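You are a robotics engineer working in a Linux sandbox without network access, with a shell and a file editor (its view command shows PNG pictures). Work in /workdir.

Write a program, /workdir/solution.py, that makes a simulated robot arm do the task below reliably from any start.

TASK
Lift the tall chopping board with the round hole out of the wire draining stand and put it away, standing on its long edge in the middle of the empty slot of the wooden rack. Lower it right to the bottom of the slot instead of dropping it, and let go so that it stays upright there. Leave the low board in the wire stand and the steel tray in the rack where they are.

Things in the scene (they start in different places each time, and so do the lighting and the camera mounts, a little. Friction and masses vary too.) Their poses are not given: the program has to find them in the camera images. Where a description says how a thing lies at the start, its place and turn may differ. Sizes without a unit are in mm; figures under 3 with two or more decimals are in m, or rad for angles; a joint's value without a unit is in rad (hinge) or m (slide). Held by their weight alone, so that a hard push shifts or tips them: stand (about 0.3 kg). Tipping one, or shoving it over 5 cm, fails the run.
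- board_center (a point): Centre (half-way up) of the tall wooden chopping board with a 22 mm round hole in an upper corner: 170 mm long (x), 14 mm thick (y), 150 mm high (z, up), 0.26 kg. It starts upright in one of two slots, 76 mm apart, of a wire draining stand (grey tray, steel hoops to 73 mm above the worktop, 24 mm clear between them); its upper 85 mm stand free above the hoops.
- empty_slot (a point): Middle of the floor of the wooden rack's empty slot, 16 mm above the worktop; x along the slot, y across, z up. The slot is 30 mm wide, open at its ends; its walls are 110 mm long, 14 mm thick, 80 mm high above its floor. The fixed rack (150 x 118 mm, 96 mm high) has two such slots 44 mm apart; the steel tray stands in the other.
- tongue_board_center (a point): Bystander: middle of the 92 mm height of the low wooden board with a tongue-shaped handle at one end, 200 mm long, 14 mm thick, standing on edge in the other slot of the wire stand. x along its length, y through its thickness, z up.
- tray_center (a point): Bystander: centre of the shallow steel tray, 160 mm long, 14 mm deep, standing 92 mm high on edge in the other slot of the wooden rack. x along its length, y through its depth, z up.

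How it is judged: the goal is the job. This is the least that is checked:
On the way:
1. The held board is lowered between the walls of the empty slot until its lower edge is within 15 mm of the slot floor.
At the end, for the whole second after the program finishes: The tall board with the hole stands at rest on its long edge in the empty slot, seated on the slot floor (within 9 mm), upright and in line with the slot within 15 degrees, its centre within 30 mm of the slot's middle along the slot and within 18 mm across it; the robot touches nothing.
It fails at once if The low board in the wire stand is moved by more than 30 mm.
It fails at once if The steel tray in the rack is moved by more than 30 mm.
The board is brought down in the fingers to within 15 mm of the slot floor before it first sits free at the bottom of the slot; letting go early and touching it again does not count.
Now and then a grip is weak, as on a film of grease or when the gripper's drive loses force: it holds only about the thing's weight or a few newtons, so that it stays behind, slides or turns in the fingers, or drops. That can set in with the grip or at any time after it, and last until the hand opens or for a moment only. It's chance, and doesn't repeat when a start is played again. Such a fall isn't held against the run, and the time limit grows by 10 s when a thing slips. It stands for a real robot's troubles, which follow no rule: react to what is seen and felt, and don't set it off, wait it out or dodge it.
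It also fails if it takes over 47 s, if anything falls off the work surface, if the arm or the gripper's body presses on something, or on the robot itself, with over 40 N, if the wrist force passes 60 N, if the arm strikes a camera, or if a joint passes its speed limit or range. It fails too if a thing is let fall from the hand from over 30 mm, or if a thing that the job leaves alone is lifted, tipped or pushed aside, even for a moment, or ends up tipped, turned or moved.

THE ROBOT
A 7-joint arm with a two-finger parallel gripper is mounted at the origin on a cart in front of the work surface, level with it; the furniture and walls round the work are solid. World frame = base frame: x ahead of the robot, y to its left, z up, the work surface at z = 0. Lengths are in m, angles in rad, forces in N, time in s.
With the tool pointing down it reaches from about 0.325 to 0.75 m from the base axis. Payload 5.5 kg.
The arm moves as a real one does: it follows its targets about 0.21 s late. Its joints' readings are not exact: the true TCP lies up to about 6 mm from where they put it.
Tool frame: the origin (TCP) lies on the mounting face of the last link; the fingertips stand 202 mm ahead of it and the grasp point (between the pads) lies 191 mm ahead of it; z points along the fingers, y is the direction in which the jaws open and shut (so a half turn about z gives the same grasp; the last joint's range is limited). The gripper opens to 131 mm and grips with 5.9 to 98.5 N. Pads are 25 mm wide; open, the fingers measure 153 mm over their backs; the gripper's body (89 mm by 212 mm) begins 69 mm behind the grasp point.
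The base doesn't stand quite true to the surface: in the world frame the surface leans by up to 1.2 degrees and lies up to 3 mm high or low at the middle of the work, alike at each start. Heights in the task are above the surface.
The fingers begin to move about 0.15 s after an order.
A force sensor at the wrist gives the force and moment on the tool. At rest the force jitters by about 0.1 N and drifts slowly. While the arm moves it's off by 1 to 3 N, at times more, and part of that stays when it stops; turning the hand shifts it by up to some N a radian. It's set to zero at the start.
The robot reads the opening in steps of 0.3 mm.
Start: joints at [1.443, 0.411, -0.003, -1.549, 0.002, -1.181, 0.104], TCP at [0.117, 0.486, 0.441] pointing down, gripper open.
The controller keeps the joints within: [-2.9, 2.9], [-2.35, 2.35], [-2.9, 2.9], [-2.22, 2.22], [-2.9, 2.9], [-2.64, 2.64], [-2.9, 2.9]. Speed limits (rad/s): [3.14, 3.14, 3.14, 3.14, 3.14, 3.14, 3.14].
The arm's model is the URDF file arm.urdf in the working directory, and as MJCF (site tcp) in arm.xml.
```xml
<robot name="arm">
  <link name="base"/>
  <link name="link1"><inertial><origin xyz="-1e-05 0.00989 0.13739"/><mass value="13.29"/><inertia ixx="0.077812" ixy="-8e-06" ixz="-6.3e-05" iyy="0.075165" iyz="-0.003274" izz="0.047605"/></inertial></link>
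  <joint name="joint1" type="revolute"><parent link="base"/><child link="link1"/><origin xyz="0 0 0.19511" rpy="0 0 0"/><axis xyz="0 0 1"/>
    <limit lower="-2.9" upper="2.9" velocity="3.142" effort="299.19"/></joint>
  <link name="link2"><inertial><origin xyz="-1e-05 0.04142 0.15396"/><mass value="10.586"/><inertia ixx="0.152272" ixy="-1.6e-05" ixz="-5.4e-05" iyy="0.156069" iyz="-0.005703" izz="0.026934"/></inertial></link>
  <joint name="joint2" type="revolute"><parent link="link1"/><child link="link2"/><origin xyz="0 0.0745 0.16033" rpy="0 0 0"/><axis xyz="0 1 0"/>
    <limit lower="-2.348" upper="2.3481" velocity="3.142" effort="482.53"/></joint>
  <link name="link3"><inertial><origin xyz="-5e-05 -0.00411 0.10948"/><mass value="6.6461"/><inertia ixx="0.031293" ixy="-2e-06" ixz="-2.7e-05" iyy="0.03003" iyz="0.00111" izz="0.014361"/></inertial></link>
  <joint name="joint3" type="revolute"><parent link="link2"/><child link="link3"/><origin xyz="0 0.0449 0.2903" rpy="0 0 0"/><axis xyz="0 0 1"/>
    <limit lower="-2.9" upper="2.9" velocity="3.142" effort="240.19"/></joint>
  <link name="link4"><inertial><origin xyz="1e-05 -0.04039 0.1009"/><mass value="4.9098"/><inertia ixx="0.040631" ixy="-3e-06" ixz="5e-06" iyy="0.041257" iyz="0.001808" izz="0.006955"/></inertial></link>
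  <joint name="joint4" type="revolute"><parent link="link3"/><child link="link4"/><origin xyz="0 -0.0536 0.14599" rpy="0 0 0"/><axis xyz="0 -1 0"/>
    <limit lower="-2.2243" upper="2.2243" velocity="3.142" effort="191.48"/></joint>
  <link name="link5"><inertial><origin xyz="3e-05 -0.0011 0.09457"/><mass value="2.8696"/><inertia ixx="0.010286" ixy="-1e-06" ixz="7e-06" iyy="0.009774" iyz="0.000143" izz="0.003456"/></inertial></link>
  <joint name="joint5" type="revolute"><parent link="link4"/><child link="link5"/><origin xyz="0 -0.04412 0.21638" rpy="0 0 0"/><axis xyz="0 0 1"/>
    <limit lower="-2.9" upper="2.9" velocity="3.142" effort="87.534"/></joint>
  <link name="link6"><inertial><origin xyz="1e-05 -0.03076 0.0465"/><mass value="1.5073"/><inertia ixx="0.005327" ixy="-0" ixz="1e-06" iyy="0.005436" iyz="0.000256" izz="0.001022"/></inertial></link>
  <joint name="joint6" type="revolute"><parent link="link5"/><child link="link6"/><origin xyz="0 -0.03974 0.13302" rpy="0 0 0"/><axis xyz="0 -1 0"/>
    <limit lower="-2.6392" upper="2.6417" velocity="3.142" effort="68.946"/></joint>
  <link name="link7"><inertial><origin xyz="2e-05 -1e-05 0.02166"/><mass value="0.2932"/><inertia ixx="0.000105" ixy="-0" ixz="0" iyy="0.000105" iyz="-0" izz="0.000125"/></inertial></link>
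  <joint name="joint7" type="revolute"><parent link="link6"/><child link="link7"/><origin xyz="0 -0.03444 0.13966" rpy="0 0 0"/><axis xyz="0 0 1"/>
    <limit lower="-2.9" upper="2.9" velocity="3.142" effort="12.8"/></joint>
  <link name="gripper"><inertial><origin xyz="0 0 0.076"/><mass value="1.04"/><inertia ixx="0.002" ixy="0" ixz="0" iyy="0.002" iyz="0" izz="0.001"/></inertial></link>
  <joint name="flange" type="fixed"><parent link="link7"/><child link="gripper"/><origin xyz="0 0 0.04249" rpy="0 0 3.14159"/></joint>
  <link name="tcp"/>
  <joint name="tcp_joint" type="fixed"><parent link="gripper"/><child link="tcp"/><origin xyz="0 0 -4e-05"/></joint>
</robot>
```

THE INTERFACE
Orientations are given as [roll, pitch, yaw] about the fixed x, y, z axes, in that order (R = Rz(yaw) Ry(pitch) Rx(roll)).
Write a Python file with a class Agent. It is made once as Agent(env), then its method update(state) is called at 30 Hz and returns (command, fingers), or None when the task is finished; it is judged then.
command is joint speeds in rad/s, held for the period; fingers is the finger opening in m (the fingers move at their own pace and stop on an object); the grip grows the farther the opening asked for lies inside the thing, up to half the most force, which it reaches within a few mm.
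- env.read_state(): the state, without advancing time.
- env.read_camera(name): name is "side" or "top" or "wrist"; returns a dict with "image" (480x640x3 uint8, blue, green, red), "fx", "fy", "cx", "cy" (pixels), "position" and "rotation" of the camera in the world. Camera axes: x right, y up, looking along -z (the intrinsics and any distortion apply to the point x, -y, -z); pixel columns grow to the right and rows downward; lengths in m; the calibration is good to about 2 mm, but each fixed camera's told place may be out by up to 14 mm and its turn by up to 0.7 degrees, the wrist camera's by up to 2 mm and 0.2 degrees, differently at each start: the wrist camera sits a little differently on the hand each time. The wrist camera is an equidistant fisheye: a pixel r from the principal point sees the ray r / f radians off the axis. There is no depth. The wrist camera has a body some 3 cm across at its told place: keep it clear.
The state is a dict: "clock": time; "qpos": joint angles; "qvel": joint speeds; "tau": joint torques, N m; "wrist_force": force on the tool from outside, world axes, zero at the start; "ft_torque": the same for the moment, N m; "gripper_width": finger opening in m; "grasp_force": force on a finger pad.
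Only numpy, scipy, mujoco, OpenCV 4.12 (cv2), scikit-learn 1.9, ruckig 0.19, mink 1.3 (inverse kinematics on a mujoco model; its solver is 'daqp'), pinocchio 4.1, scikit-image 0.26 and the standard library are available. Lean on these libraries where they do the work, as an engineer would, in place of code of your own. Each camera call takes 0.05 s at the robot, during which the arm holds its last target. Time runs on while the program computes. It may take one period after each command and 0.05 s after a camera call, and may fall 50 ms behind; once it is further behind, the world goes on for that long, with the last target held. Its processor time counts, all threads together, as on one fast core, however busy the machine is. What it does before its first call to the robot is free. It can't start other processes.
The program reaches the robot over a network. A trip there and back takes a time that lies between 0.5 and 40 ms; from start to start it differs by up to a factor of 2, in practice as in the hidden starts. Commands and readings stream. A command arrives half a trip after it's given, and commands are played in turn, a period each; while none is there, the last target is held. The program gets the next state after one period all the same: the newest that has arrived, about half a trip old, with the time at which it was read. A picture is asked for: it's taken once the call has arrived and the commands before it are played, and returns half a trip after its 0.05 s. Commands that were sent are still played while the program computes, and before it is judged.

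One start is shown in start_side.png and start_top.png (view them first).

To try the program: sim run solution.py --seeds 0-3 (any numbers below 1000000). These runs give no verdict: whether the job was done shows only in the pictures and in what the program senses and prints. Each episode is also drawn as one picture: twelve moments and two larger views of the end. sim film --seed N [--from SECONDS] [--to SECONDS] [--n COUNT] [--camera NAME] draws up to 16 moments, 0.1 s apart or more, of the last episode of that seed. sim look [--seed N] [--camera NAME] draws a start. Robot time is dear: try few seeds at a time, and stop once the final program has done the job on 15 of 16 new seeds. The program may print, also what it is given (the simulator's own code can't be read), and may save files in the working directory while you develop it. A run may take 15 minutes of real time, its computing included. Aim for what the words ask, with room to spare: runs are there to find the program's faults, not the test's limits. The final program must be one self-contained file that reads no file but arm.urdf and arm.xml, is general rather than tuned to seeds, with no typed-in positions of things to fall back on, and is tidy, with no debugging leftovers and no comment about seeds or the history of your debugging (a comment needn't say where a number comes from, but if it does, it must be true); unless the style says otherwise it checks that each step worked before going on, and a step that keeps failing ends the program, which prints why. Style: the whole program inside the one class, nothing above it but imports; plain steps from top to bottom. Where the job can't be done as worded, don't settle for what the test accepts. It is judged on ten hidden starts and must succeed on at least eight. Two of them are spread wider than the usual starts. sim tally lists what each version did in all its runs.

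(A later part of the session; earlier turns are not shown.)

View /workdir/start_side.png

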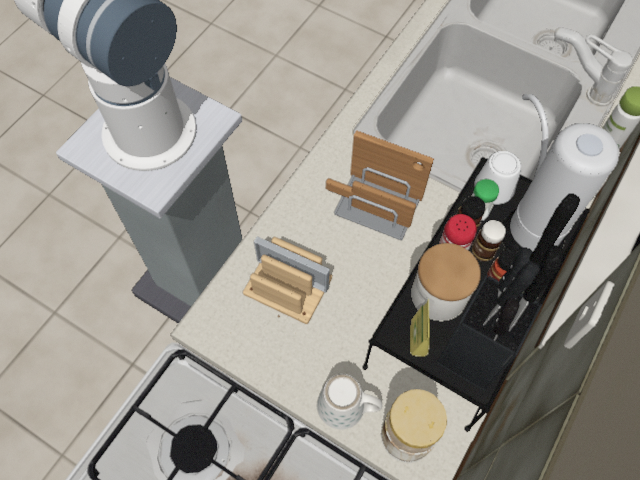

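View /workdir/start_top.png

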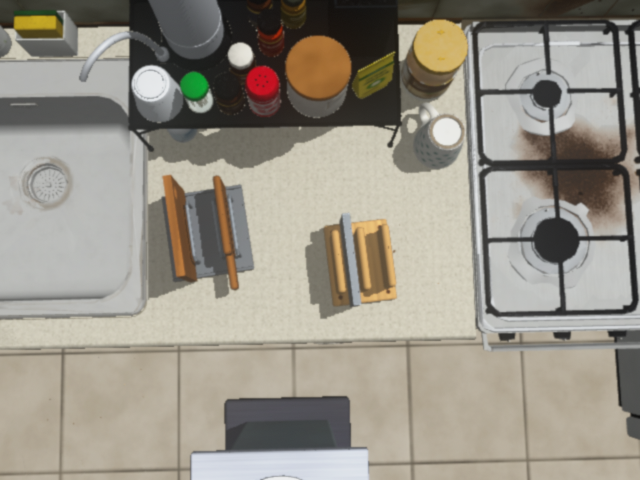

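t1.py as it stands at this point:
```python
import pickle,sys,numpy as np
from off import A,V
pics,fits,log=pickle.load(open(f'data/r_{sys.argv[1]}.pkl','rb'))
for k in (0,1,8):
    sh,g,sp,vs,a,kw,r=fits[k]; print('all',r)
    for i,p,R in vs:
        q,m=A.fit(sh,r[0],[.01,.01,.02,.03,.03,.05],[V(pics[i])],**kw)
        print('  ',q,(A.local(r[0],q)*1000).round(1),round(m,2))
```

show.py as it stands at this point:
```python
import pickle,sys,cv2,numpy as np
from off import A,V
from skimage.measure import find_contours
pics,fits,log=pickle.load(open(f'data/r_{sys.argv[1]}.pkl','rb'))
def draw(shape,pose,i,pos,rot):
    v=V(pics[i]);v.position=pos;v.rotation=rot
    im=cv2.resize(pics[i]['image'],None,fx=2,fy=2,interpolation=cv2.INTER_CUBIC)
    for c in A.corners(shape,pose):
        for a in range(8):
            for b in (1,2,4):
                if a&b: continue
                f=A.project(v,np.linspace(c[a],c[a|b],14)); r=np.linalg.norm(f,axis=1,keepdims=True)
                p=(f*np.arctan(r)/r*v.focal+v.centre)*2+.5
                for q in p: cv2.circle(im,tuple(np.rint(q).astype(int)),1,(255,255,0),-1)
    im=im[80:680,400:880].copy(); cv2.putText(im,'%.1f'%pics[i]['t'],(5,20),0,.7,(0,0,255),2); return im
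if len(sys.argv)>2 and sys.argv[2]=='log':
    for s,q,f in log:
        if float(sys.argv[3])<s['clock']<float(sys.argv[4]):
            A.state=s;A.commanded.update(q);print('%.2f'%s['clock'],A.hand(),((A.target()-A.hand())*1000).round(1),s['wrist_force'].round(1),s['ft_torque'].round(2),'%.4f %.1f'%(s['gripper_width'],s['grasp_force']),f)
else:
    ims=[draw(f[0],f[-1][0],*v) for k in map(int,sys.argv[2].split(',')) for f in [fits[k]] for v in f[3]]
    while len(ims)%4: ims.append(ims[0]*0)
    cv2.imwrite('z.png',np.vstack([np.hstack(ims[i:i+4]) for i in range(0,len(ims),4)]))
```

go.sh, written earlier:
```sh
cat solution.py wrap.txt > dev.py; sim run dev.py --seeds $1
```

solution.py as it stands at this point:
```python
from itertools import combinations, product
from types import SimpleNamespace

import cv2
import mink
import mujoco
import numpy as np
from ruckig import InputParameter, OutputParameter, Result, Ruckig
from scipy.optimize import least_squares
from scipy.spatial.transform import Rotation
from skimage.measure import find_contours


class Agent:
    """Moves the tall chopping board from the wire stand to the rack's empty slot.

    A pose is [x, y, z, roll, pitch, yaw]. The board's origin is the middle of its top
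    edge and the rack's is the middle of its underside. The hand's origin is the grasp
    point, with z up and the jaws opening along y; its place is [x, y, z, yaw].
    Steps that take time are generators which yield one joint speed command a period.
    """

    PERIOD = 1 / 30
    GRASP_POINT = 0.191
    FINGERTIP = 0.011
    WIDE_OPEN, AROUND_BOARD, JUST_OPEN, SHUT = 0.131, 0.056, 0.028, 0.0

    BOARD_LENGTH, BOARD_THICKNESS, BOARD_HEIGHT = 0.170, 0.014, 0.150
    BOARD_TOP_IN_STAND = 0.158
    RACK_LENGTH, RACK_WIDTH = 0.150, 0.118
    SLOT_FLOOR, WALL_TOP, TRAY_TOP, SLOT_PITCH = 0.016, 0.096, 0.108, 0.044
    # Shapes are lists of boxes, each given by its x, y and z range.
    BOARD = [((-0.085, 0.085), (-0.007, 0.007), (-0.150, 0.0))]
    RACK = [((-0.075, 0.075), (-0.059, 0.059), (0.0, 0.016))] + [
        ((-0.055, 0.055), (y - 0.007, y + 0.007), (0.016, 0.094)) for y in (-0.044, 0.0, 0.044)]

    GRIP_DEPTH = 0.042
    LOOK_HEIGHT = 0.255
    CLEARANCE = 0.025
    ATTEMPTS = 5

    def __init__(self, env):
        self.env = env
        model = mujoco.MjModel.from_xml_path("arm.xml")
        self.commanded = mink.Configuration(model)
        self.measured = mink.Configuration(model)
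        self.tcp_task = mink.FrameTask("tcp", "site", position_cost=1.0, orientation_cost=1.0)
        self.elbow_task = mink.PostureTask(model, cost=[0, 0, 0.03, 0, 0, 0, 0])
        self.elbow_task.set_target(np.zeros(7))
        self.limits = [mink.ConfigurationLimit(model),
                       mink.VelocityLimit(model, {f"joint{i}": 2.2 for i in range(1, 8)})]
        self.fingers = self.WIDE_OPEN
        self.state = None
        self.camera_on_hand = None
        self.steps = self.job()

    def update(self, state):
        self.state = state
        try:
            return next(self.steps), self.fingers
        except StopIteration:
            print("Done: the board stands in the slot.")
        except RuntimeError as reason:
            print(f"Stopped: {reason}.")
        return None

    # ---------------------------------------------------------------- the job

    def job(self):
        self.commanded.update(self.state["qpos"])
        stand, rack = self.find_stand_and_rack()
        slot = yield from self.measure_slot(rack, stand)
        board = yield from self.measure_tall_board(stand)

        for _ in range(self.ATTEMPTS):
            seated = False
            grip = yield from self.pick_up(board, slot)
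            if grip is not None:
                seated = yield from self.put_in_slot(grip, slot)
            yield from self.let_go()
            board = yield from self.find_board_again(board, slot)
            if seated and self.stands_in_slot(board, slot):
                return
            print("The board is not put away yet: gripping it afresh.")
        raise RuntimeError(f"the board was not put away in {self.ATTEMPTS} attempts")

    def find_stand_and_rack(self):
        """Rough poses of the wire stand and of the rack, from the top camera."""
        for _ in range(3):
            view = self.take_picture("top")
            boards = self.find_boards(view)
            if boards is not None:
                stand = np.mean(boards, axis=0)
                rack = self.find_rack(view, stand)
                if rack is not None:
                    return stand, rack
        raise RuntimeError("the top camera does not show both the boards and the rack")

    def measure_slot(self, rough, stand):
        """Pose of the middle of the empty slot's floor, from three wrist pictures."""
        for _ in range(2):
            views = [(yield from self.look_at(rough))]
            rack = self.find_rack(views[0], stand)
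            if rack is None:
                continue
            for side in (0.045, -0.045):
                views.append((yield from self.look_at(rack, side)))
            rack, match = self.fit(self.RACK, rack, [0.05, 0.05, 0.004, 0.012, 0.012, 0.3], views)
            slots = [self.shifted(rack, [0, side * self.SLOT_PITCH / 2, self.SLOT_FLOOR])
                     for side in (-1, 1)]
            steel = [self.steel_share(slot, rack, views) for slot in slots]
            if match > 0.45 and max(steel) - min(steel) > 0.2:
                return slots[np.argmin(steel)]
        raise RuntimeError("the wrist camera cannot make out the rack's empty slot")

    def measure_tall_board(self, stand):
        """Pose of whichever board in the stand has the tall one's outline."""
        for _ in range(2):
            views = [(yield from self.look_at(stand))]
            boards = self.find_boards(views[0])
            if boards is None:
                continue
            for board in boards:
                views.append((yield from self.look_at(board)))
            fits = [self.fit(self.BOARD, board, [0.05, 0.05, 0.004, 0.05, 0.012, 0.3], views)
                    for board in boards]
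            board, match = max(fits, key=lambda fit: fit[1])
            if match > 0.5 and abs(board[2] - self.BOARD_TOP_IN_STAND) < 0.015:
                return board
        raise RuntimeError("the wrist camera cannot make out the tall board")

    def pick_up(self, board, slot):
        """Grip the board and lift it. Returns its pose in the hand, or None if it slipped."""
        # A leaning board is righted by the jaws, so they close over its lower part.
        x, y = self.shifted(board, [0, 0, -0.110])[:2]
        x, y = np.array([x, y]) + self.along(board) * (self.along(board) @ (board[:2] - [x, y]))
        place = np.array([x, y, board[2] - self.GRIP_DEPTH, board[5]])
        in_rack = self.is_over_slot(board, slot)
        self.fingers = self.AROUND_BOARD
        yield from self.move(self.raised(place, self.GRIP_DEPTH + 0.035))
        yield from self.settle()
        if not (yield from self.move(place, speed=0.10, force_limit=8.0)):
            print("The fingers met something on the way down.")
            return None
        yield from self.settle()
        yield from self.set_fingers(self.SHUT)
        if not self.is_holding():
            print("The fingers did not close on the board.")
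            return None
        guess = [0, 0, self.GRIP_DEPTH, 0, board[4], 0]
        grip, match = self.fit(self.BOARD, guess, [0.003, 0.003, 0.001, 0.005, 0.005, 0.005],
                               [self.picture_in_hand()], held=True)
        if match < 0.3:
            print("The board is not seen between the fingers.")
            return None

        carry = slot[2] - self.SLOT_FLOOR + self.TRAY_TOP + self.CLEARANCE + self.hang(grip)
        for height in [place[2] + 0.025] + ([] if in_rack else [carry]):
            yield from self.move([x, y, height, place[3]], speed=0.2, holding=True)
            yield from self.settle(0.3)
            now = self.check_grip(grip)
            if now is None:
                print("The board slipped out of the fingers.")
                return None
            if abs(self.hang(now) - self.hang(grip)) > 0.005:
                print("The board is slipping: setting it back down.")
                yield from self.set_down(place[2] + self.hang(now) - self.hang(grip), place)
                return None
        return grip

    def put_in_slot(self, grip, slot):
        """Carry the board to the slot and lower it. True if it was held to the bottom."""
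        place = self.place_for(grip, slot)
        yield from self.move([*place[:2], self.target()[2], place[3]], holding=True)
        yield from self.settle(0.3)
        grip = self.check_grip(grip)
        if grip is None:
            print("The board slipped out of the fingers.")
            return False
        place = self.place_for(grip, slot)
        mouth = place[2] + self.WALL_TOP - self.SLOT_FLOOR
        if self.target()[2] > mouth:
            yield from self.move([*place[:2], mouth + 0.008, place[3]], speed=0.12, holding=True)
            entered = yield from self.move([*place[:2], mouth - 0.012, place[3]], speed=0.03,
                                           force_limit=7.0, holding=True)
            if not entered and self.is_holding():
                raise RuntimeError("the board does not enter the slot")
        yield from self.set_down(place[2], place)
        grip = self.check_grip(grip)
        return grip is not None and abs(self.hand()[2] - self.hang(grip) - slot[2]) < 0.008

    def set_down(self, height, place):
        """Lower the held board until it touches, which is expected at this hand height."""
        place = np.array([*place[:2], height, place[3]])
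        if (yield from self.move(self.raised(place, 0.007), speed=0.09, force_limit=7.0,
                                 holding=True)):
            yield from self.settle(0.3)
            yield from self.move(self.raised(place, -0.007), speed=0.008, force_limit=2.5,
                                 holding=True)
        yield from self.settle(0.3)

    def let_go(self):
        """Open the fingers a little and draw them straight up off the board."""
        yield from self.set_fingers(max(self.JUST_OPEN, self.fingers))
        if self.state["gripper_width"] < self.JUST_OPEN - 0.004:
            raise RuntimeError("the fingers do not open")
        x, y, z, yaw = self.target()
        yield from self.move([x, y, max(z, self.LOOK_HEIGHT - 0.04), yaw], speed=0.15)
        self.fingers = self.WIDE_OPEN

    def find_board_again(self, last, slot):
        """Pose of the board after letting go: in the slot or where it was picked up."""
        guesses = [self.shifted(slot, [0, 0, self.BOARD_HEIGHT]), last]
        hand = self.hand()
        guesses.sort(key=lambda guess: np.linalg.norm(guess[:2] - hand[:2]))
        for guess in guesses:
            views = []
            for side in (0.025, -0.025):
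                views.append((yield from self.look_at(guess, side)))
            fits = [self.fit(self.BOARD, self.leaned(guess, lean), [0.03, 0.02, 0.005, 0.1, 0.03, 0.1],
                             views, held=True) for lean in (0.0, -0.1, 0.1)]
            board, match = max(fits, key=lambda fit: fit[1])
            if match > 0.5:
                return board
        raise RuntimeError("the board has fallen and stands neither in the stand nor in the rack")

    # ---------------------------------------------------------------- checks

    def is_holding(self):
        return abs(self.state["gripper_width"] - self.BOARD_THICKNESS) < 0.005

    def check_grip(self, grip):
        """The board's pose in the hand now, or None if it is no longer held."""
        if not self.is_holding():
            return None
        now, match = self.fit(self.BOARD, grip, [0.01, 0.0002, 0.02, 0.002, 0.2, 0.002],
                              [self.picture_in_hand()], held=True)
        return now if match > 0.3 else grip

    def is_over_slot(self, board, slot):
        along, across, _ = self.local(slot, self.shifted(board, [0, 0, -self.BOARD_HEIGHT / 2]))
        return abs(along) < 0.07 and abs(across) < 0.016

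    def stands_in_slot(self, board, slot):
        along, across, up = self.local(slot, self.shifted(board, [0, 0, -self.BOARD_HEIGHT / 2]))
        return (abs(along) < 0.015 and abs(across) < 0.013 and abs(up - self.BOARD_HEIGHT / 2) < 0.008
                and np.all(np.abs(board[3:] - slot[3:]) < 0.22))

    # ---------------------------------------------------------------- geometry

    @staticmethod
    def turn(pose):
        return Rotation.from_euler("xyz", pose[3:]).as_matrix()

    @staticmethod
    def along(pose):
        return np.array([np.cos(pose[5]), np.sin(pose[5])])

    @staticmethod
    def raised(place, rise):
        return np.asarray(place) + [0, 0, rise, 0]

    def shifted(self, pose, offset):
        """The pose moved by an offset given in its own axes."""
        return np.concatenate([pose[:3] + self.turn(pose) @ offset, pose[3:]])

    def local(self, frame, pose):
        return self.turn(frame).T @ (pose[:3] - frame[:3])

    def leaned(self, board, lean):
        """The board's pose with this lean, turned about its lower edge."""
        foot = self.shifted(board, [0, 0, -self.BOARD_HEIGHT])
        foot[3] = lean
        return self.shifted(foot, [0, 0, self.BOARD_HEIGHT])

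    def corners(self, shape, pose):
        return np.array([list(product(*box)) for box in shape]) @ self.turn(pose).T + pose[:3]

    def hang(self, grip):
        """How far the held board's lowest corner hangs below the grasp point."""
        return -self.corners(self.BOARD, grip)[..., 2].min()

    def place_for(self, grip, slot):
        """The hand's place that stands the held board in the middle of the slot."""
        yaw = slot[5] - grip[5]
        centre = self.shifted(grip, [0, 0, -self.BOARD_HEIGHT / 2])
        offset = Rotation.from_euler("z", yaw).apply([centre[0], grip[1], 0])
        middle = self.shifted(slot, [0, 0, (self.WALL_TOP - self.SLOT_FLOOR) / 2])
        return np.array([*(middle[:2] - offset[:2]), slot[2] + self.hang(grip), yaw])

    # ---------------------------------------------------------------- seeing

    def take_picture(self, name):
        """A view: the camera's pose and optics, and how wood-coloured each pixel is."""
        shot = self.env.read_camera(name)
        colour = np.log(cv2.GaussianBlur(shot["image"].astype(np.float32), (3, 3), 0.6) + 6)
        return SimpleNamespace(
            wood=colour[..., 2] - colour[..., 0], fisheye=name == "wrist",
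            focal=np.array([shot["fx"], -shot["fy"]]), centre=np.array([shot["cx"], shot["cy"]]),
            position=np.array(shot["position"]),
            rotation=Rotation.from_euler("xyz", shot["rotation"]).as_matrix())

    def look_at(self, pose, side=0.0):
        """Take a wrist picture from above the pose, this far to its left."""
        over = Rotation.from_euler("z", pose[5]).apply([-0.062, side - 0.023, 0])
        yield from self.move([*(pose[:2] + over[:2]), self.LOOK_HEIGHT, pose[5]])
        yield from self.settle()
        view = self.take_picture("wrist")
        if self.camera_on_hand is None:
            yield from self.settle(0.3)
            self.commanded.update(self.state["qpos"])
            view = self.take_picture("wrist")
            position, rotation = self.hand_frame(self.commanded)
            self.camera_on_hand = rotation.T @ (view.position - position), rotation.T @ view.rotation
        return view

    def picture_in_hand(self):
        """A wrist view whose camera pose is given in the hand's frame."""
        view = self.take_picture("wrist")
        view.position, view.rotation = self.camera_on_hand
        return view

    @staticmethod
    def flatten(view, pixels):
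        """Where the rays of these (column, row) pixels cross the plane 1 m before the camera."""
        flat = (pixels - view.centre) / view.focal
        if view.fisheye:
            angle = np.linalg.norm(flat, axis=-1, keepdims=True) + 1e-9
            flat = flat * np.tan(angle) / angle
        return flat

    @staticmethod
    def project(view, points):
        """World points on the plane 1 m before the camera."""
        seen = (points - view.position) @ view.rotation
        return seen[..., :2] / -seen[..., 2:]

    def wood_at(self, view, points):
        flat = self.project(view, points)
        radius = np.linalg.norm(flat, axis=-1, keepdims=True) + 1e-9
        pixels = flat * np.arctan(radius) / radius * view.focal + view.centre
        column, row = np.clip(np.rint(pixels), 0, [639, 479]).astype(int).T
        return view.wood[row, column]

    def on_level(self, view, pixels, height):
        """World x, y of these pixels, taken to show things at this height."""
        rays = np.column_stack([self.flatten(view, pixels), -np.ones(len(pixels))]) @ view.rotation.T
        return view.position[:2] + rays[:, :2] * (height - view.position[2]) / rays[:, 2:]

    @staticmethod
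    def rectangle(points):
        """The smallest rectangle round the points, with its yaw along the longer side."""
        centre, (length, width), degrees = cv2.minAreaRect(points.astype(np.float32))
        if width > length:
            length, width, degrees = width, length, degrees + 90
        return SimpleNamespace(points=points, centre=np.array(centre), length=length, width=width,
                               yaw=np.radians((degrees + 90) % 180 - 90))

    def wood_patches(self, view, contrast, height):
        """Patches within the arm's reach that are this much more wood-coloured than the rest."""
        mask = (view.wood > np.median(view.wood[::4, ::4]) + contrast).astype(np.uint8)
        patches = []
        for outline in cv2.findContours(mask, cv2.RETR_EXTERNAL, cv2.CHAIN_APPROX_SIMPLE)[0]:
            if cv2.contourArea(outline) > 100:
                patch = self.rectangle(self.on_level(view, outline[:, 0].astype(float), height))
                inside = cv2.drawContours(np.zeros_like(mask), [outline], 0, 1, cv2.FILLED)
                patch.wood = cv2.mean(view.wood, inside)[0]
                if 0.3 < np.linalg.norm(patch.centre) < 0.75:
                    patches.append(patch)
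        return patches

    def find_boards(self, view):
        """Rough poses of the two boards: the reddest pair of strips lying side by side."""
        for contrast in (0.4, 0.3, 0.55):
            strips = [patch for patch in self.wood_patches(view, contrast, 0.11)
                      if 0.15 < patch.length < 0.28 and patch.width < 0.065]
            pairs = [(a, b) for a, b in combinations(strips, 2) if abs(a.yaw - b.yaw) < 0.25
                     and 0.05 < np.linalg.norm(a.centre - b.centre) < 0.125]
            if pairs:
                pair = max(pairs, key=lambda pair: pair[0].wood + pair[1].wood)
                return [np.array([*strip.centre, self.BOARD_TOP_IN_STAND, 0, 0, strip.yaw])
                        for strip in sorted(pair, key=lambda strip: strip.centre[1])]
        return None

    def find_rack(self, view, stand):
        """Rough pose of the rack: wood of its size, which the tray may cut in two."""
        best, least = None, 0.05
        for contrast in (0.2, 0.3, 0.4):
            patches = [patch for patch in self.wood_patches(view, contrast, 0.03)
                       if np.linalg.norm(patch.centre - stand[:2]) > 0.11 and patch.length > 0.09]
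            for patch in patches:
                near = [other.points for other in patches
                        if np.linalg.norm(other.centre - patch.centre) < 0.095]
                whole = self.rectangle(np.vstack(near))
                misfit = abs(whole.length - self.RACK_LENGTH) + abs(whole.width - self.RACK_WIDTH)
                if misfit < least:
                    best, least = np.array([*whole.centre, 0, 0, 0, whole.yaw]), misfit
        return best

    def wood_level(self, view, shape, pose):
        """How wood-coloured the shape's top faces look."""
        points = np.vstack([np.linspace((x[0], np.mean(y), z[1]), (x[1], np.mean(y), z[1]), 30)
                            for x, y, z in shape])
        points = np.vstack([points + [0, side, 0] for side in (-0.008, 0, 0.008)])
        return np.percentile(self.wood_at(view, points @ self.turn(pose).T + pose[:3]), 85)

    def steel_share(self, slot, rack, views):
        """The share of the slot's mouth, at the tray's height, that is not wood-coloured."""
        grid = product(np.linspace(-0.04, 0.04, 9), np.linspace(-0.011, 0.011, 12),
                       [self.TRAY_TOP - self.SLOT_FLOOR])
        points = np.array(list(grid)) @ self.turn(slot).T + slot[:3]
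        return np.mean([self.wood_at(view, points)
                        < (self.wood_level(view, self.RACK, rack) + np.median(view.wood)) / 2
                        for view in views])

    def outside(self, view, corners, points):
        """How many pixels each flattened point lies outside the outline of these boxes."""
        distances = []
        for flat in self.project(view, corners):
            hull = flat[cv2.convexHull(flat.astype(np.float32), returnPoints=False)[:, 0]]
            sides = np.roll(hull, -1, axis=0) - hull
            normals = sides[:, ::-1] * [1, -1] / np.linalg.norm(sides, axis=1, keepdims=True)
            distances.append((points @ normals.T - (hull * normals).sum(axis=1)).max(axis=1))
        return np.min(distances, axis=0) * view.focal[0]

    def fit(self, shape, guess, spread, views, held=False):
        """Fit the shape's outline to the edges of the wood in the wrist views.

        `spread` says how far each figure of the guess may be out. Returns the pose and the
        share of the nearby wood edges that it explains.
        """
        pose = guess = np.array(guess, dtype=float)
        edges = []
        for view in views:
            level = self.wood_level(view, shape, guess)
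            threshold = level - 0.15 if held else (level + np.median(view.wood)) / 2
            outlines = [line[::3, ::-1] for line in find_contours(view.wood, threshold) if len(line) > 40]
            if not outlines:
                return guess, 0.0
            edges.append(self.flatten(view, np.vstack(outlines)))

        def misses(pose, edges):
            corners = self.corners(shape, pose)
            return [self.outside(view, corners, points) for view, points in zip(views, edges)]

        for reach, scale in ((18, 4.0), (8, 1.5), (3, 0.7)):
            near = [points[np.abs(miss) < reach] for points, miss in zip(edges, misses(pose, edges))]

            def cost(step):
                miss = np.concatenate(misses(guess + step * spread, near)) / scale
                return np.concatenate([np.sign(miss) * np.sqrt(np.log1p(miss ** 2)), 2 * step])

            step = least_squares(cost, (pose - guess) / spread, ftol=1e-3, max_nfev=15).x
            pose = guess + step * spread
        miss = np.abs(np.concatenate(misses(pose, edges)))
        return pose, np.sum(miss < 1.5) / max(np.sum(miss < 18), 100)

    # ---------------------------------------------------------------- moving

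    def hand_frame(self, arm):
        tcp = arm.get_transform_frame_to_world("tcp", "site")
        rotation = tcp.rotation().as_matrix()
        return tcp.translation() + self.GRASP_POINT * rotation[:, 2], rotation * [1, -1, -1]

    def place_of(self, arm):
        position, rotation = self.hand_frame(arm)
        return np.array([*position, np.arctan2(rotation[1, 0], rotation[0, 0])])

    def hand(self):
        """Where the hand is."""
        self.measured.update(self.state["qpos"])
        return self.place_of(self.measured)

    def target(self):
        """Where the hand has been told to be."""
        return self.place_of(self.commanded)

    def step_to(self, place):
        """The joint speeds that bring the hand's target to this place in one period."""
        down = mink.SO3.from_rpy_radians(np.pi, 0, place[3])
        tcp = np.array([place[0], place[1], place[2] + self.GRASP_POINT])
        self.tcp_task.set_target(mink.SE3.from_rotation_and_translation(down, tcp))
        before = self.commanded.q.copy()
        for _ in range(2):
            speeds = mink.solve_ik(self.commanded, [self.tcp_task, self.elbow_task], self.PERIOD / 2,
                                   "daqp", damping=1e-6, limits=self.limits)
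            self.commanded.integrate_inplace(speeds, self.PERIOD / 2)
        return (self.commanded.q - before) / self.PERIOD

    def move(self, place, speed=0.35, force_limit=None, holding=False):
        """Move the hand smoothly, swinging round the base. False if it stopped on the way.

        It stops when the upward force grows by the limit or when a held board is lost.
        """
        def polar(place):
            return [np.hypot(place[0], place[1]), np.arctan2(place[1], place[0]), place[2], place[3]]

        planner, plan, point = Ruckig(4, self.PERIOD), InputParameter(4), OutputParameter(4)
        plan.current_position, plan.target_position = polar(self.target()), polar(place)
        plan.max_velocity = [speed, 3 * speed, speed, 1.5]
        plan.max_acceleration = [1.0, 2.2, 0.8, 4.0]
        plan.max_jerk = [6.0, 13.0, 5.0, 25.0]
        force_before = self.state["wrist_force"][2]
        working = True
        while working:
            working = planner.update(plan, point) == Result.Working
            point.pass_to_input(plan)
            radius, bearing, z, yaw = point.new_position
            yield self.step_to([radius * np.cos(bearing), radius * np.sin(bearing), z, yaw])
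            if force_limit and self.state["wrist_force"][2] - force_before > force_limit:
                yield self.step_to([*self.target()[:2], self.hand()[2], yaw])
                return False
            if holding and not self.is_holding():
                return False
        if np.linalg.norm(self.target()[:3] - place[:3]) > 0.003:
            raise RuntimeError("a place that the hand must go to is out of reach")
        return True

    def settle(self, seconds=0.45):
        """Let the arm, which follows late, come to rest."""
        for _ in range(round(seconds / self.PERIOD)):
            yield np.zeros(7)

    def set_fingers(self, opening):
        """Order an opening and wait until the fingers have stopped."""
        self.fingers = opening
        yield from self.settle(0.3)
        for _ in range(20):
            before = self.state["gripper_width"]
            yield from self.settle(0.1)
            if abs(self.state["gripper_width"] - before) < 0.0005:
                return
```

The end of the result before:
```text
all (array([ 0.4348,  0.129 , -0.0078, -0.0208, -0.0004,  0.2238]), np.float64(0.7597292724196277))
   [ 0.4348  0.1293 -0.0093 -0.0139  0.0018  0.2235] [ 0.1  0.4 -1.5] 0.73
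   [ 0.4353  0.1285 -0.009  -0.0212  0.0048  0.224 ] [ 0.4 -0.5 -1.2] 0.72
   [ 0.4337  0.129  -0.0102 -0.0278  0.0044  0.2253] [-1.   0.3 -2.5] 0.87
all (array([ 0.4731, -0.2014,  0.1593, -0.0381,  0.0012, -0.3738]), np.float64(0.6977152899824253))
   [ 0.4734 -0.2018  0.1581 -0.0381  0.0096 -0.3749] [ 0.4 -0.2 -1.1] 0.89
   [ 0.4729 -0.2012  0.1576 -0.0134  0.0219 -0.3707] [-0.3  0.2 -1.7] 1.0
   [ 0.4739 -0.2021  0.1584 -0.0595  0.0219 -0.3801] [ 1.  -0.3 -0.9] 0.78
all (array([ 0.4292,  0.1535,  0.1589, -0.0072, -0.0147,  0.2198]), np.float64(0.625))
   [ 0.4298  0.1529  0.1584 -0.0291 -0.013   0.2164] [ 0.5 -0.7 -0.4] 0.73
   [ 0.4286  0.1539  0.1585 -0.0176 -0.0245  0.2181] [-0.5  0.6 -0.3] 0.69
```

```bash
cd /workdir; python - <<'E'
import re
s=open('solution.py').read()
old=s[s.index("        def misses(pose, edges):"):s.index("    # ---------------------------------------------------------------- moving")]
new='''        # Play in the joints shifts the views against each other, so each may slide sideways.
        def misses(step, edges):
            corners = self.corners(shape, guess + step[:6] * spread)
            slides = (step[6:] - step[6:].mean()) * self.VIEW_PLAY
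            return [self.outside(view, corners + slide * view.rotation[:, 0], points)
                    for view, slide, points in zip(views, slides, edges)]

        def cost(step, edges, scale):
            miss = np.concatenate(misses(step, edges)) / scale
            return np.concatenate([np.sign(miss) * np.sqrt(np.log1p(miss ** 2)), 3 * step])

        step = np.zeros(6 + len(views))
        for reach, scale in ((18, 4.0), (8, 1.5), (3, 0.7)):
            near = [points[np.abs(miss) < reach] for points, miss in zip(edges, misses(step, edges))]
            step = least_squares(cost, step, args=(near, scale), ftol=1e-3, max_nfev=15).x
        miss = np.abs(np.concatenate(misses(step, edges)))
        return guess + step[:6] * spread, np.sum(miss < 1.5) / max(np.sum(miss < 18), 100)

'''
s=s.replace(old,new).replace("pose = guess = np.array(guess","guess = np.array(guess").replace("    ATTEMPTS = 5","    VIEW_PLAY = 0.001\n    ATTEMPTS = 5")
s=s.replace("0.056, 0.028,","0.056, 0.030,")
s=s.replace("self.raised(place, 0.007), speed=0.09","self.raised(place, 0.010), speed=0.09").replace("speed=0.008, force","speed=0.010, force")
s=s.replace("return now if match > 0.3 else grip","""moved = np.abs(self.corners(self.BOARD, now) - self.corners(self.BOARD, grip)).max()
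        return now if match > 0.3 and moved > 0.004 else grip""")
open('solution.py','w').write(s)
w=open('wrap.txt').read().replace("if r is None:","if r is None or (st['clock']>45 and len(s.log)%30==0):")
open('wrap.txt','w').write(w)
E
python t1.py 529861 | head -1; python - <<'E'
import pickle,numpy as np
p,f,log=pickle.load(open('/workdir/data/r_529861.pkl','rb'));t=np.array([s['clock'] for s,_,_ in log]);d=np.diff(t);print([(round(a,1),round(b,2)) for a,b in zip(t,d) if b>.05])
E
sh go.sh 2-5
```

```text
all (array([ 0.4348,  0.129 , -0.0078, -0.0208, -0.0004,  0.2238]), np.float64(0.7597292724196277))
[(np.float64(0.0), np.float64(0.1)), (np.float64(2.2), np.float64(0.12)), (np.float64(2.6), np.float64(0.12)), (np.float64(3.6), np.float64(0.12)), (np.float64(5.0), np.float64(0.12)), (np.float64(6.7), np.float64(0.12)), (np.float64(8.0), np.float64(0.12)), (np.float64(9.3), np.float64(0.12)), (np.float64(12.8), np.float64(0.12)), (np.float64(13.7), np.float64(0.12)), (np.float64(15.0), np.float64(0.12)), (np.float64(16.7), np.float64(0.12)), (np.float64(20.5), np.float64(0.12)), (np.float64(23.2), np.float64(0.12))]
seed 2: ran (26.53 s, 0.19 s of it while the program computed)
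  peaks (forces smoothed over 0.04 s; joint_speed as a share of its limit): {'wrist_N': 15.32, 'joint_speed': 0.33}
  printed:
    5.58 fit 4 [ 0.5163 -0.1322 -0.0054 -0.0193 -0.0028 -0.2063] 0.79
    9.85 fit 1 [ 0.5503  0.0775  0.1532 -0.0286 -0.0099 -0.2651] 0.93
    9.85 fit 1 [ 0.5685  0.1462  0.1547  0.0372 -0.0005 -0.2866] 0.47
    13.37 fit 1 [-0.0007 -0.0009  0.0419  0.     -0.0088 -0.0012] 0.90
    14.32 fit 1 [-0.0007 -0.0009  0.042   0.0002 -0.0072 -0.0013] 0.89
    15.63 fit 1 [-0.0007 -0.0009  0.0419  0.0003 -0.0071 -0.0013] 0.90
    17.01 fit 1 [-0.0007 -0.0008  0.0422  0.0019 -0.0054 -0.0014] 0.90
    21.09 fit 1 [-0.0006 -0.0008  0.0434  0.0023  0.0006 -0.0011] 0.88
    25.06 fit 1 [ 0.5216 -0.1047  0.1609 -0.0358  0.0034 -0.207 ] 0.91
    25.06 fit 1 [ 0.5216 -0.1047  0.1612 -0.0357  0.0015 -0.2072] 0.91
    25.06 fit 1 [ 0.5192 -0.1168  0.164   0.0532 -0.002  -0.2075] 0.34
    Done: the board stands in the slot.
    log 529078
seed 3: ran (25.59 s, 0.13 s of it while the program computed)
  peaks (forces smoothed over 0.04 s; joint_speed as a share of its limit): {'wrist_N': 10.23, 'joint_speed': 0.33}
  printed:
    5.17 fit 4 [ 0.5612  0.0962 -0.0074 -0.0195  0.003   0.0409] 0.76
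    9.12 fit 1 [ 0.5329 -0.1985  0.1587 -0.0737 -0.0001 -0.2647] 0.41
    9.12 fit 1 [ 0.5401 -0.1289  0.157  -0.0114  0.0003 -0.2639] 0.90
    12.53 fit 1 [ 0.0014 -0.0004  0.0416 -0.0056  0.0009 -0.0008] 0.89
    13.46 fit 1 [ 0.0014 -0.0004  0.0415 -0.0057  0.0005 -0.001 ] 0.89
    14.73 fit 1 [ 0.0013 -0.0004  0.0417 -0.0056 -0.0022 -0.0013] 0.63
    16.13 fit 1 [ 0.0014 -0.0003  0.0418 -0.0038  0.003  -0.0013] 0.89
    20.23 fit 1 [ 0.0015 -0.0003  0.0427 -0.0037  0.0086 -0.0008] 0.89
    24.14 fit 1 [ 0.5624  0.0757  0.1606 -0.0119  0.0076  0.0394] 1.00
    24.14 fit 1 [ 0.5624  0.0757  0.1607 -0.0124  0.0073  0.0396] 1.00
    24.14 fit 1 [0.5628 0.068  0.1619 0.0603 0.0094 0.0401] 0.36
    Done: the board stands in the slot.
    log 888762
seed 4: ran (27.18 s, 0.14 s of it while the program computed)
  peaks (forces smoothed over 0.04 s; joint_speed as a share of its limit): {'wrist_N': 4.19, 'joint_speed': 0.33}
  printed:
    5.76 fit 4 [ 0.5396 -0.2314 -0.0053 -0.0174 -0.0005 -0.2098] 0.82
    10.18 fit 1 [ 0.4829  0.0091  0.1514 -0.0294 -0.0004 -0.2599] 0.89
    10.18 fit 1 [ 0.4966  0.0801  0.1566  0.0189 -0.0008 -0.2744] 0.32
    13.73 fit 1 [-0.0001 -0.0008  0.0418 -0.0037  0.0003  0.001 ] 0.71
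    14.69 fit 1 [-0.0003 -0.0008  0.0416 -0.0042  0.0001  0.0008] 0.73
    16.02 fit 1 [-0.0002 -0.0008  0.0415 -0.004  -0.002   0.0008] 0.73
    17.52 fit 1 [-0.0002 -0.0008  0.0416 -0.0032  0.0003  0.0009] 0.39
    21.64 fit 1 [ 0.0005 -0.0008  0.0485 -0.0026  0.097   0.0009] 0.42
    25.70 fit 1 [ 0.5341 -0.2506  0.1639 -0.0094 -0.0017 -0.2095] 0.71
    25.70 fit 1 [ 0.534  -0.2506  0.1636 -0.012  -0.0003 -0.2087] 0.69
    25.70 fit 1 [ 0.5314 -0.2606  0.1625  0.0541  0.0003 -0.2105] 0.26
    Done: the board stands in the slot.
    log 322676
seed 5: ran (26.35 s, 0.16 s of it while the program computed)
  peaks (forces smoothed over 0.04 s; joint_speed as a share of its limit): {'wrist_N': 21.93, 'joint_speed': 0.33}
  printed:
    5.42 fit 4 [ 0.4381  0.0256 -0.0095 -0.0194 -0.0021 -0.1079] 0.71
    9.46 fit 1 [ 0.461  -0.2381  0.1576 -0.0937 -0.0026 -0.1008] 0.40
    9.46 fit 1 [ 0.4845 -0.1737  0.1547 -0.0139  0.0016 -0.103 ] 0.93
    12.98 fit 1 [ 0.0012 -0.0012  0.0417 -0.0062  0.0033 -0.0001] 0.89
    13.93 fit 1 [ 0.0013 -0.0012  0.0418 -0.0063  0.0071 -0.0002] 0.89
    15.22 fit 1 [ 0.0012 -0.0012  0.0424 -0.0067  0.0061 -0.0001] 0.66
    16.70 fit 1 [ 0.0012 -0.0012  0.0425 -0.0055  0.0098  0.0001] 0.81
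    20.85 fit 1 [ 0.0009 -0.0011  0.0432 -0.0045  0.0049 -0.    ] 0.87
    24.88 fit 1 [ 0.4401  0.0524  0.158  -0.0332 -0.0028 -0.1117] 0.97
    24.88 fit 1 [ 0.4401  0.0524  0.1586 -0.0311 -0.0014 -0.111 ] 0.97
    24.88 fit 1 [ 0.4398  0.041   0.162   0.0536 -0.0029 -0.1136] 0.35
    Done: the board stands in the slot.
    log 441740
seed 2 drawn, picture: /workdir/pics/film_11_2.png
seed 3 drawn, picture: /workdir/pics/film_11_3.png
seed 4 drawn, picture: /workdir/pics/film_11_4.png
seed 5 drawn, picture: /workdir/pics/film_11_5.png
4 run
```

```bash
cd /workdir; python show.py 322676 3,5,6,7,8; python show.py 322676 log 19.5 22.3 | awk 'NR%3==0'; echo; python show.py 441740 log 19.3 21.2 | awk 'NR%2==0'
```

View /workdir/z.png

```text
19.57 [ 0.5354 -0.2517  0.1725 -0.2114] [  0.1   0.5 -24.1   0.5] [ 0.4  1.  -2. ] [ 0.01 -0.01 -0.01] 0.0139 37.2 0.0
19.68 [ 0.5353 -0.2515  0.1638 -0.2112] [  0.2   0.4 -24.5   0.4] [ 1.1  0.6 -1.5] [-0.01 -0.03 -0.01] 0.0139 37.2 0.0
19.77 [ 0.5353 -0.2516  0.1551 -0.2113] [  0.2   0.5 -23.2   0.5] [ 0.2  0.7 -2.2] [-0.01 -0.01 -0.01] 0.0139 37.2 0.0
19.88 [ 0.5354 -0.2516  0.1463 -0.2112] [  0.1   0.4 -16.9   0.4] [ 0.9  0.7 -2.1] [ 0.   -0.03 -0.02] 0.0139 37.2 0.0
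19.98 [ 0.5352 -0.2515  0.1381 -0.2112] [ 0.3  0.3 -8.8  0.3] [ 1.   0.6 -2.7] [-0.01 -0.03 -0.01] 0.0139 37.2 0.0
20.07 [ 0.5349 -0.2514  0.1327 -0.2112] [ 0.6  0.2 -3.4  0.4] [ 0.6  0.5 -2.6] [-0.02 -0.01  0.  ] 0.0139 37.2 0.0
20.18 [ 0.5353 -0.2515  0.1308 -0.2111] [ 0.2  0.4 -1.5  0.3] [ 0.9  0.9 -2.2] [-0.01 -0.02 -0.02] 0.0139 37.2 0.0
20.27 [ 0.5356 -0.2516  0.1302 -0.2111] [-0.1  0.4 -1.   0.3] [ 0.7  0.9 -2. ] [-0.01 -0.03 -0.01] 0.0139 37.2 0.0
20.38 [ 0.5356 -0.2517  0.13   -0.2112] [-0.1  0.5 -1.6  0.3] [ 0.8  0.7 -2.3] [-0.01 -0.02 -0.01] 0.0139 37.2 0.0
20.48 [ 0.5355 -0.2516  0.1297 -0.2112] [-0.   0.5 -2.3  0.3] [ 0.9  1.1 -2. ] [-0.01 -0.02 -0.01] 0.0139 37.2 0.0
20.57 [ 0.5355 -0.2517  0.1291 -0.2112] [-0.   0.5 -2.7  0.4] [ 0.9  0.7 -1.9] [-0.01 -0.03 -0.02] 0.0139 37.2 0.0
20.68 [ 0.5354 -0.2516  0.1282 -0.2112] [ 0.1  0.4 -2.8  0.3] [ 0.6  0.8 -2. ] [-0.01 -0.02  0.  ] 0.0139 37.2 0.0
20.77 [ 0.5354 -0.2516  0.1272 -0.2111] [ 0.1  0.4 -2.8  0.3] [ 0.6  0.8 -2.1] [-0.01 -0.02 -0.  ] 0.0139 37.2 0.0
20.88 [ 0.5354 -0.2516  0.1262 -0.2111] [ 0.1  0.4 -2.8  0.3] [ 0.6  0.7 -1.9] [-0.02 -0.01 -0.01] 0.0139 37.2 0.0
20.98 [ 0.5354 -0.2516  0.1252 -0.2111] [ 0.1  0.4 -2.8  0.3] [ 0.3  0.7 -2.2] [-0.01 -0.01 -0.01] 0.0139 37.2 0.0
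21.07 [ 0.5354 -0.2516  0.1243 -0.2112] [ 0.1  0.4 -2.8  0.3] [ 0.2  1.  -2. ] [-0.01 -0.   -0.01] 0.0139 37.2 0.0
21.18 [ 0.5354 -0.2516  0.1232 -0.2111] [ 0.2  0.4 -2.8  0.3] [ 0.1  1.1 -1.8] [-0.   -0.   -0.01] 0.0139 37.2 0.0
21.27 [ 0.5355 -0.2516  0.1224 -0.2112] [ 0.   0.5 -2.9  0.3] [ 0.4  0.9 -1.1] [-0.02 -0.03 -0.01] 0.0139 37.2 0.0
21.38 [ 0.5356 -0.2518  0.122  -0.2112] [-0.1  0.6  0.1  0.3] [-0.8  1.8  4.5] [ 0.28  0.17 -0.01] 0.0139 37.2 0.0
21.48 [ 0.5359 -0.2518  0.1212 -0.2111] [-0.4  0.6  0.8  0.2] [1.  1.4 3.3] [ 0.12 -0.09 -0.01] 0.0139 37.2 0.0
21.57 [ 0.5359 -0.2518  0.1212 -0.2111] [-0.4  0.6  0.8  0.3] [0.9 1.1 1.5] [ 0.07 -0.13 -0.01] 0.0139 37.2 0.0
21.77 [ 0.5359 -0.2518  0.1212 -0.2111] [-0.4  0.6  0.8  0.2] [0.8 1.4 1.7] [ 0.09 -0.13 -0.01] 0.0139 37.2 0.03
21.88 [ 0.5356 -0.2516  0.1212 -0.2111] [-0.1  0.5  0.8  0.2] [1.1 0.9 1. ] [-0.03 -0.23  0.  ] 0.0139 37.2 0.03
21.98 [ 0.535  -0.2515  0.1212 -0.2111] [0.5 0.3 0.9 0.3] [0.4 1.  1. ] [-0.   -0.01 -0.01] 0.0177 0.0 0.03
22.07 [ 0.5348 -0.2515  0.1212 -0.2112] [0.7 0.3 0.9 0.3] [0.6 1.1 0.8] [ 0.02 -0.   -0.01] 0.0283 0.0 0.03
22.18 [ 0.5348 -0.2514  0.1211 -0.2111] [0.7 0.3 0.9 0.3] [0.7 1.1 0.5] [ 0.01 -0.   -0.01] 0.0298 0.0 0.03
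22.27 [ 0.5348 -0.2515  0.1212 -0.2112] [0.7 0.3 0.9 0.3] [0.7 1.3 0.6] [ 0.02 -0.02 -0.01] 0.0301 0.0 0.03

19.35 [ 0.4396  0.0501  0.126  -0.1077] [ 0.1 -0.2 -1.4 -0.1] [ 1.3 -0.1 -1.9] [-0.05 -0.07 -0.03] 0.0139 49.2 0.0
19.42 [ 0.4398  0.0501  0.1256 -0.1078] [-0.1 -0.2 -0.9 -0. ] [ 1.2 -0.4 -1.4] [-0.05 -0.08 -0.03] 0.0139 49.2 0.0
19.48 [ 0.4399  0.0501  0.1254 -0.1078] [-0.2 -0.3 -0.9 -0. ] [ 1.4 -0.4 -1.4] [-0.07 -0.07 -0.03] 0.0139 49.2 0.0
19.55 [ 0.4399  0.0501  0.1252 -0.1078] [-0.2 -0.2 -1.4 -0. ] [ 1.4 -0.6 -1.6] [-0.06 -0.08 -0.03] 0.0139 49.2 0.0
19.62 [ 0.4399  0.0501  0.125  -0.1078] [-0.2 -0.2 -1.9 -0. ] [ 1.2 -0.3 -1.4] [-0.06 -0.07 -0.03] 0.0139 49.2 0.0
19.68 [ 0.4399  0.0501  0.1248 -0.1077] [-0.2 -0.3 -2.3 -0.1] [ 1.4 -0.3 -1.4] [-0.06 -0.09 -0.03] 0.0139 49.2 0.0
19.75 [ 0.4399  0.0501  0.1244 -0.1078] [-0.2 -0.2 -2.6 -0. ] [ 1.6 -0.5 -1.2] [-0.05 -0.08 -0.03] 0.0139 49.2 0.0
19.82 [ 0.4398  0.0501  0.1238 -0.1078] [-0.1 -0.2 -2.7 -0. ] [ 1.5 -0.4 -1.3] [-0.06 -0.08 -0.03] 0.0139 49.2 0.0
19.88 [ 0.4398  0.0501  0.1231 -0.1078] [-0.1 -0.2 -2.6 -0. ] [ 1.2 -0.5 -1.6] [-0.05 -0.05 -0.03] 0.0139 49.2 0.0
19.95 [ 0.4397  0.0501  0.1225 -0.1078] [-0.  -0.2 -2.7 -0. ] [ 1.2 -0.8 -1.6] [-0.06 -0.06 -0.02] 0.0139 49.2 0.0
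20.02 [ 0.4397  0.0501  0.1218 -0.1078] [-0.  -0.2 -2.7 -0. ] [ 1.2 -0.9 -1.5] [-0.08 -0.07 -0.03] 0.0139 49.2 0.0
20.08 [ 0.4397  0.0501  0.1212 -0.1077] [-0.  -0.2 -2.7 -0.1] [ 0.9 -0.7 -1.5] [-0.06 -0.06 -0.02] 0.0139 49.2 0.0
20.15 [ 0.4397  0.0501  0.1205 -0.1077] [-0.  -0.2 -2.7 -0.1] [ 0.9 -0.3 -1.5] [-0.04 -0.06 -0.02] 0.0139 49.2 0.0
20.22 [ 0.4397  0.0501  0.1198 -0.1077] [-0.  -0.2 -2.7 -0.1] [ 1.  -0.3 -1.5] [-0.05 -0.05 -0.02] 0.0139 49.2 0.0
20.28 [ 0.4397  0.0501  0.1192 -0.1077] [-0.  -0.2 -2.7 -0.1] [ 0.7 -0.6 -1.7] [-0.07 -0.05 -0.01] 0.0139 49.2 0.0
20.35 [ 0.4397  0.0501  0.1185 -0.1077] [-0.  -0.2 -2.7 -0.1] [ 0.9 -0.6 -1.6] [-0.06 -0.04 -0.01] 0.0139 49.2 0.0
20.42 [ 0.4397  0.0501  0.1178 -0.1077] [ 0.  -0.2 -2.7 -0.1] [ 0.7 -0.6 -1.8] [-0.06 -0.05 -0.01] 0.0139 49.2 0.0
20.48 [ 0.4397  0.0501  0.1172 -0.1077] [-0.  -0.2 -2.7 -0.1] [ 1.1 -0.1 -1.3] [-0.05 -0.06 -0.02] 0.0139 49.2 0.0
20.55 [ 0.4397  0.0501  0.1169 -0.1077] [ 0.  -0.2  0.  -0.1] [-2.1  0.4  8.7] [ 0.12  0.38 -0.  ] 0.0139 49.2 0.0
20.62 [ 0.4397  0.0501  0.1168 -0.1076] [-0.  -0.2  0.1 -0.2] [-5.1  1.3 20.5] [0.38 1.07 0.01] 0.0139 49.2 0.0
20.68 [ 0.4397  0.05    0.1168 -0.1077] [-0.  -0.2  0.1 -0.1] [-5.3  1.4 21.2] [0.38 1.13 0.  ] 0.0139 49.2 0.0
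20.75 [ 0.4397  0.05    0.1168 -0.1077] [-0.  -0.1  0.1 -0.1] [-5.4  1.2 21.3] [0.38 1.13 0.  ] 0.0139 49.2 0.0
20.82 [ 0.4397  0.05    0.1168 -0.1077] [ 0.  -0.2  0.1 -0.2] [-5.3  1.2 21.2] [0.38 1.11 0.  ] 0.0139 49.2 0.0
20.96 [ 0.4397  0.0501  0.1168 -0.1076] [-0.  -0.2  0.1 -0.2] [-5.4  1.3 21.2] [0.38 1.11 0.01] 0.0139 49.2 0.03
21.02 [ 0.4397  0.0501  0.1168 -0.1076] [-0.  -0.2  0.1 -0.2] [-5.4  1.3 21.2] [ 0.37  1.12 -0.  ] 0.0139 49.2 0.03
21.09 [ 0.4397  0.0501  0.1168 -0.1077] [-0.  -0.2  0.1 -0.1] [-5.4  1.2 21.1] [0.38 1.11 0.  ] 0.0139 49.2 0.03
21.16 [ 0.4397  0.0501  0.1161 -0.1077] [ 0.  -0.2  0.8 -0.1] [ 0.6 -0.2  0.7] [-0.01  0.02 -0.02] 0.0189 0.0 0.03
```

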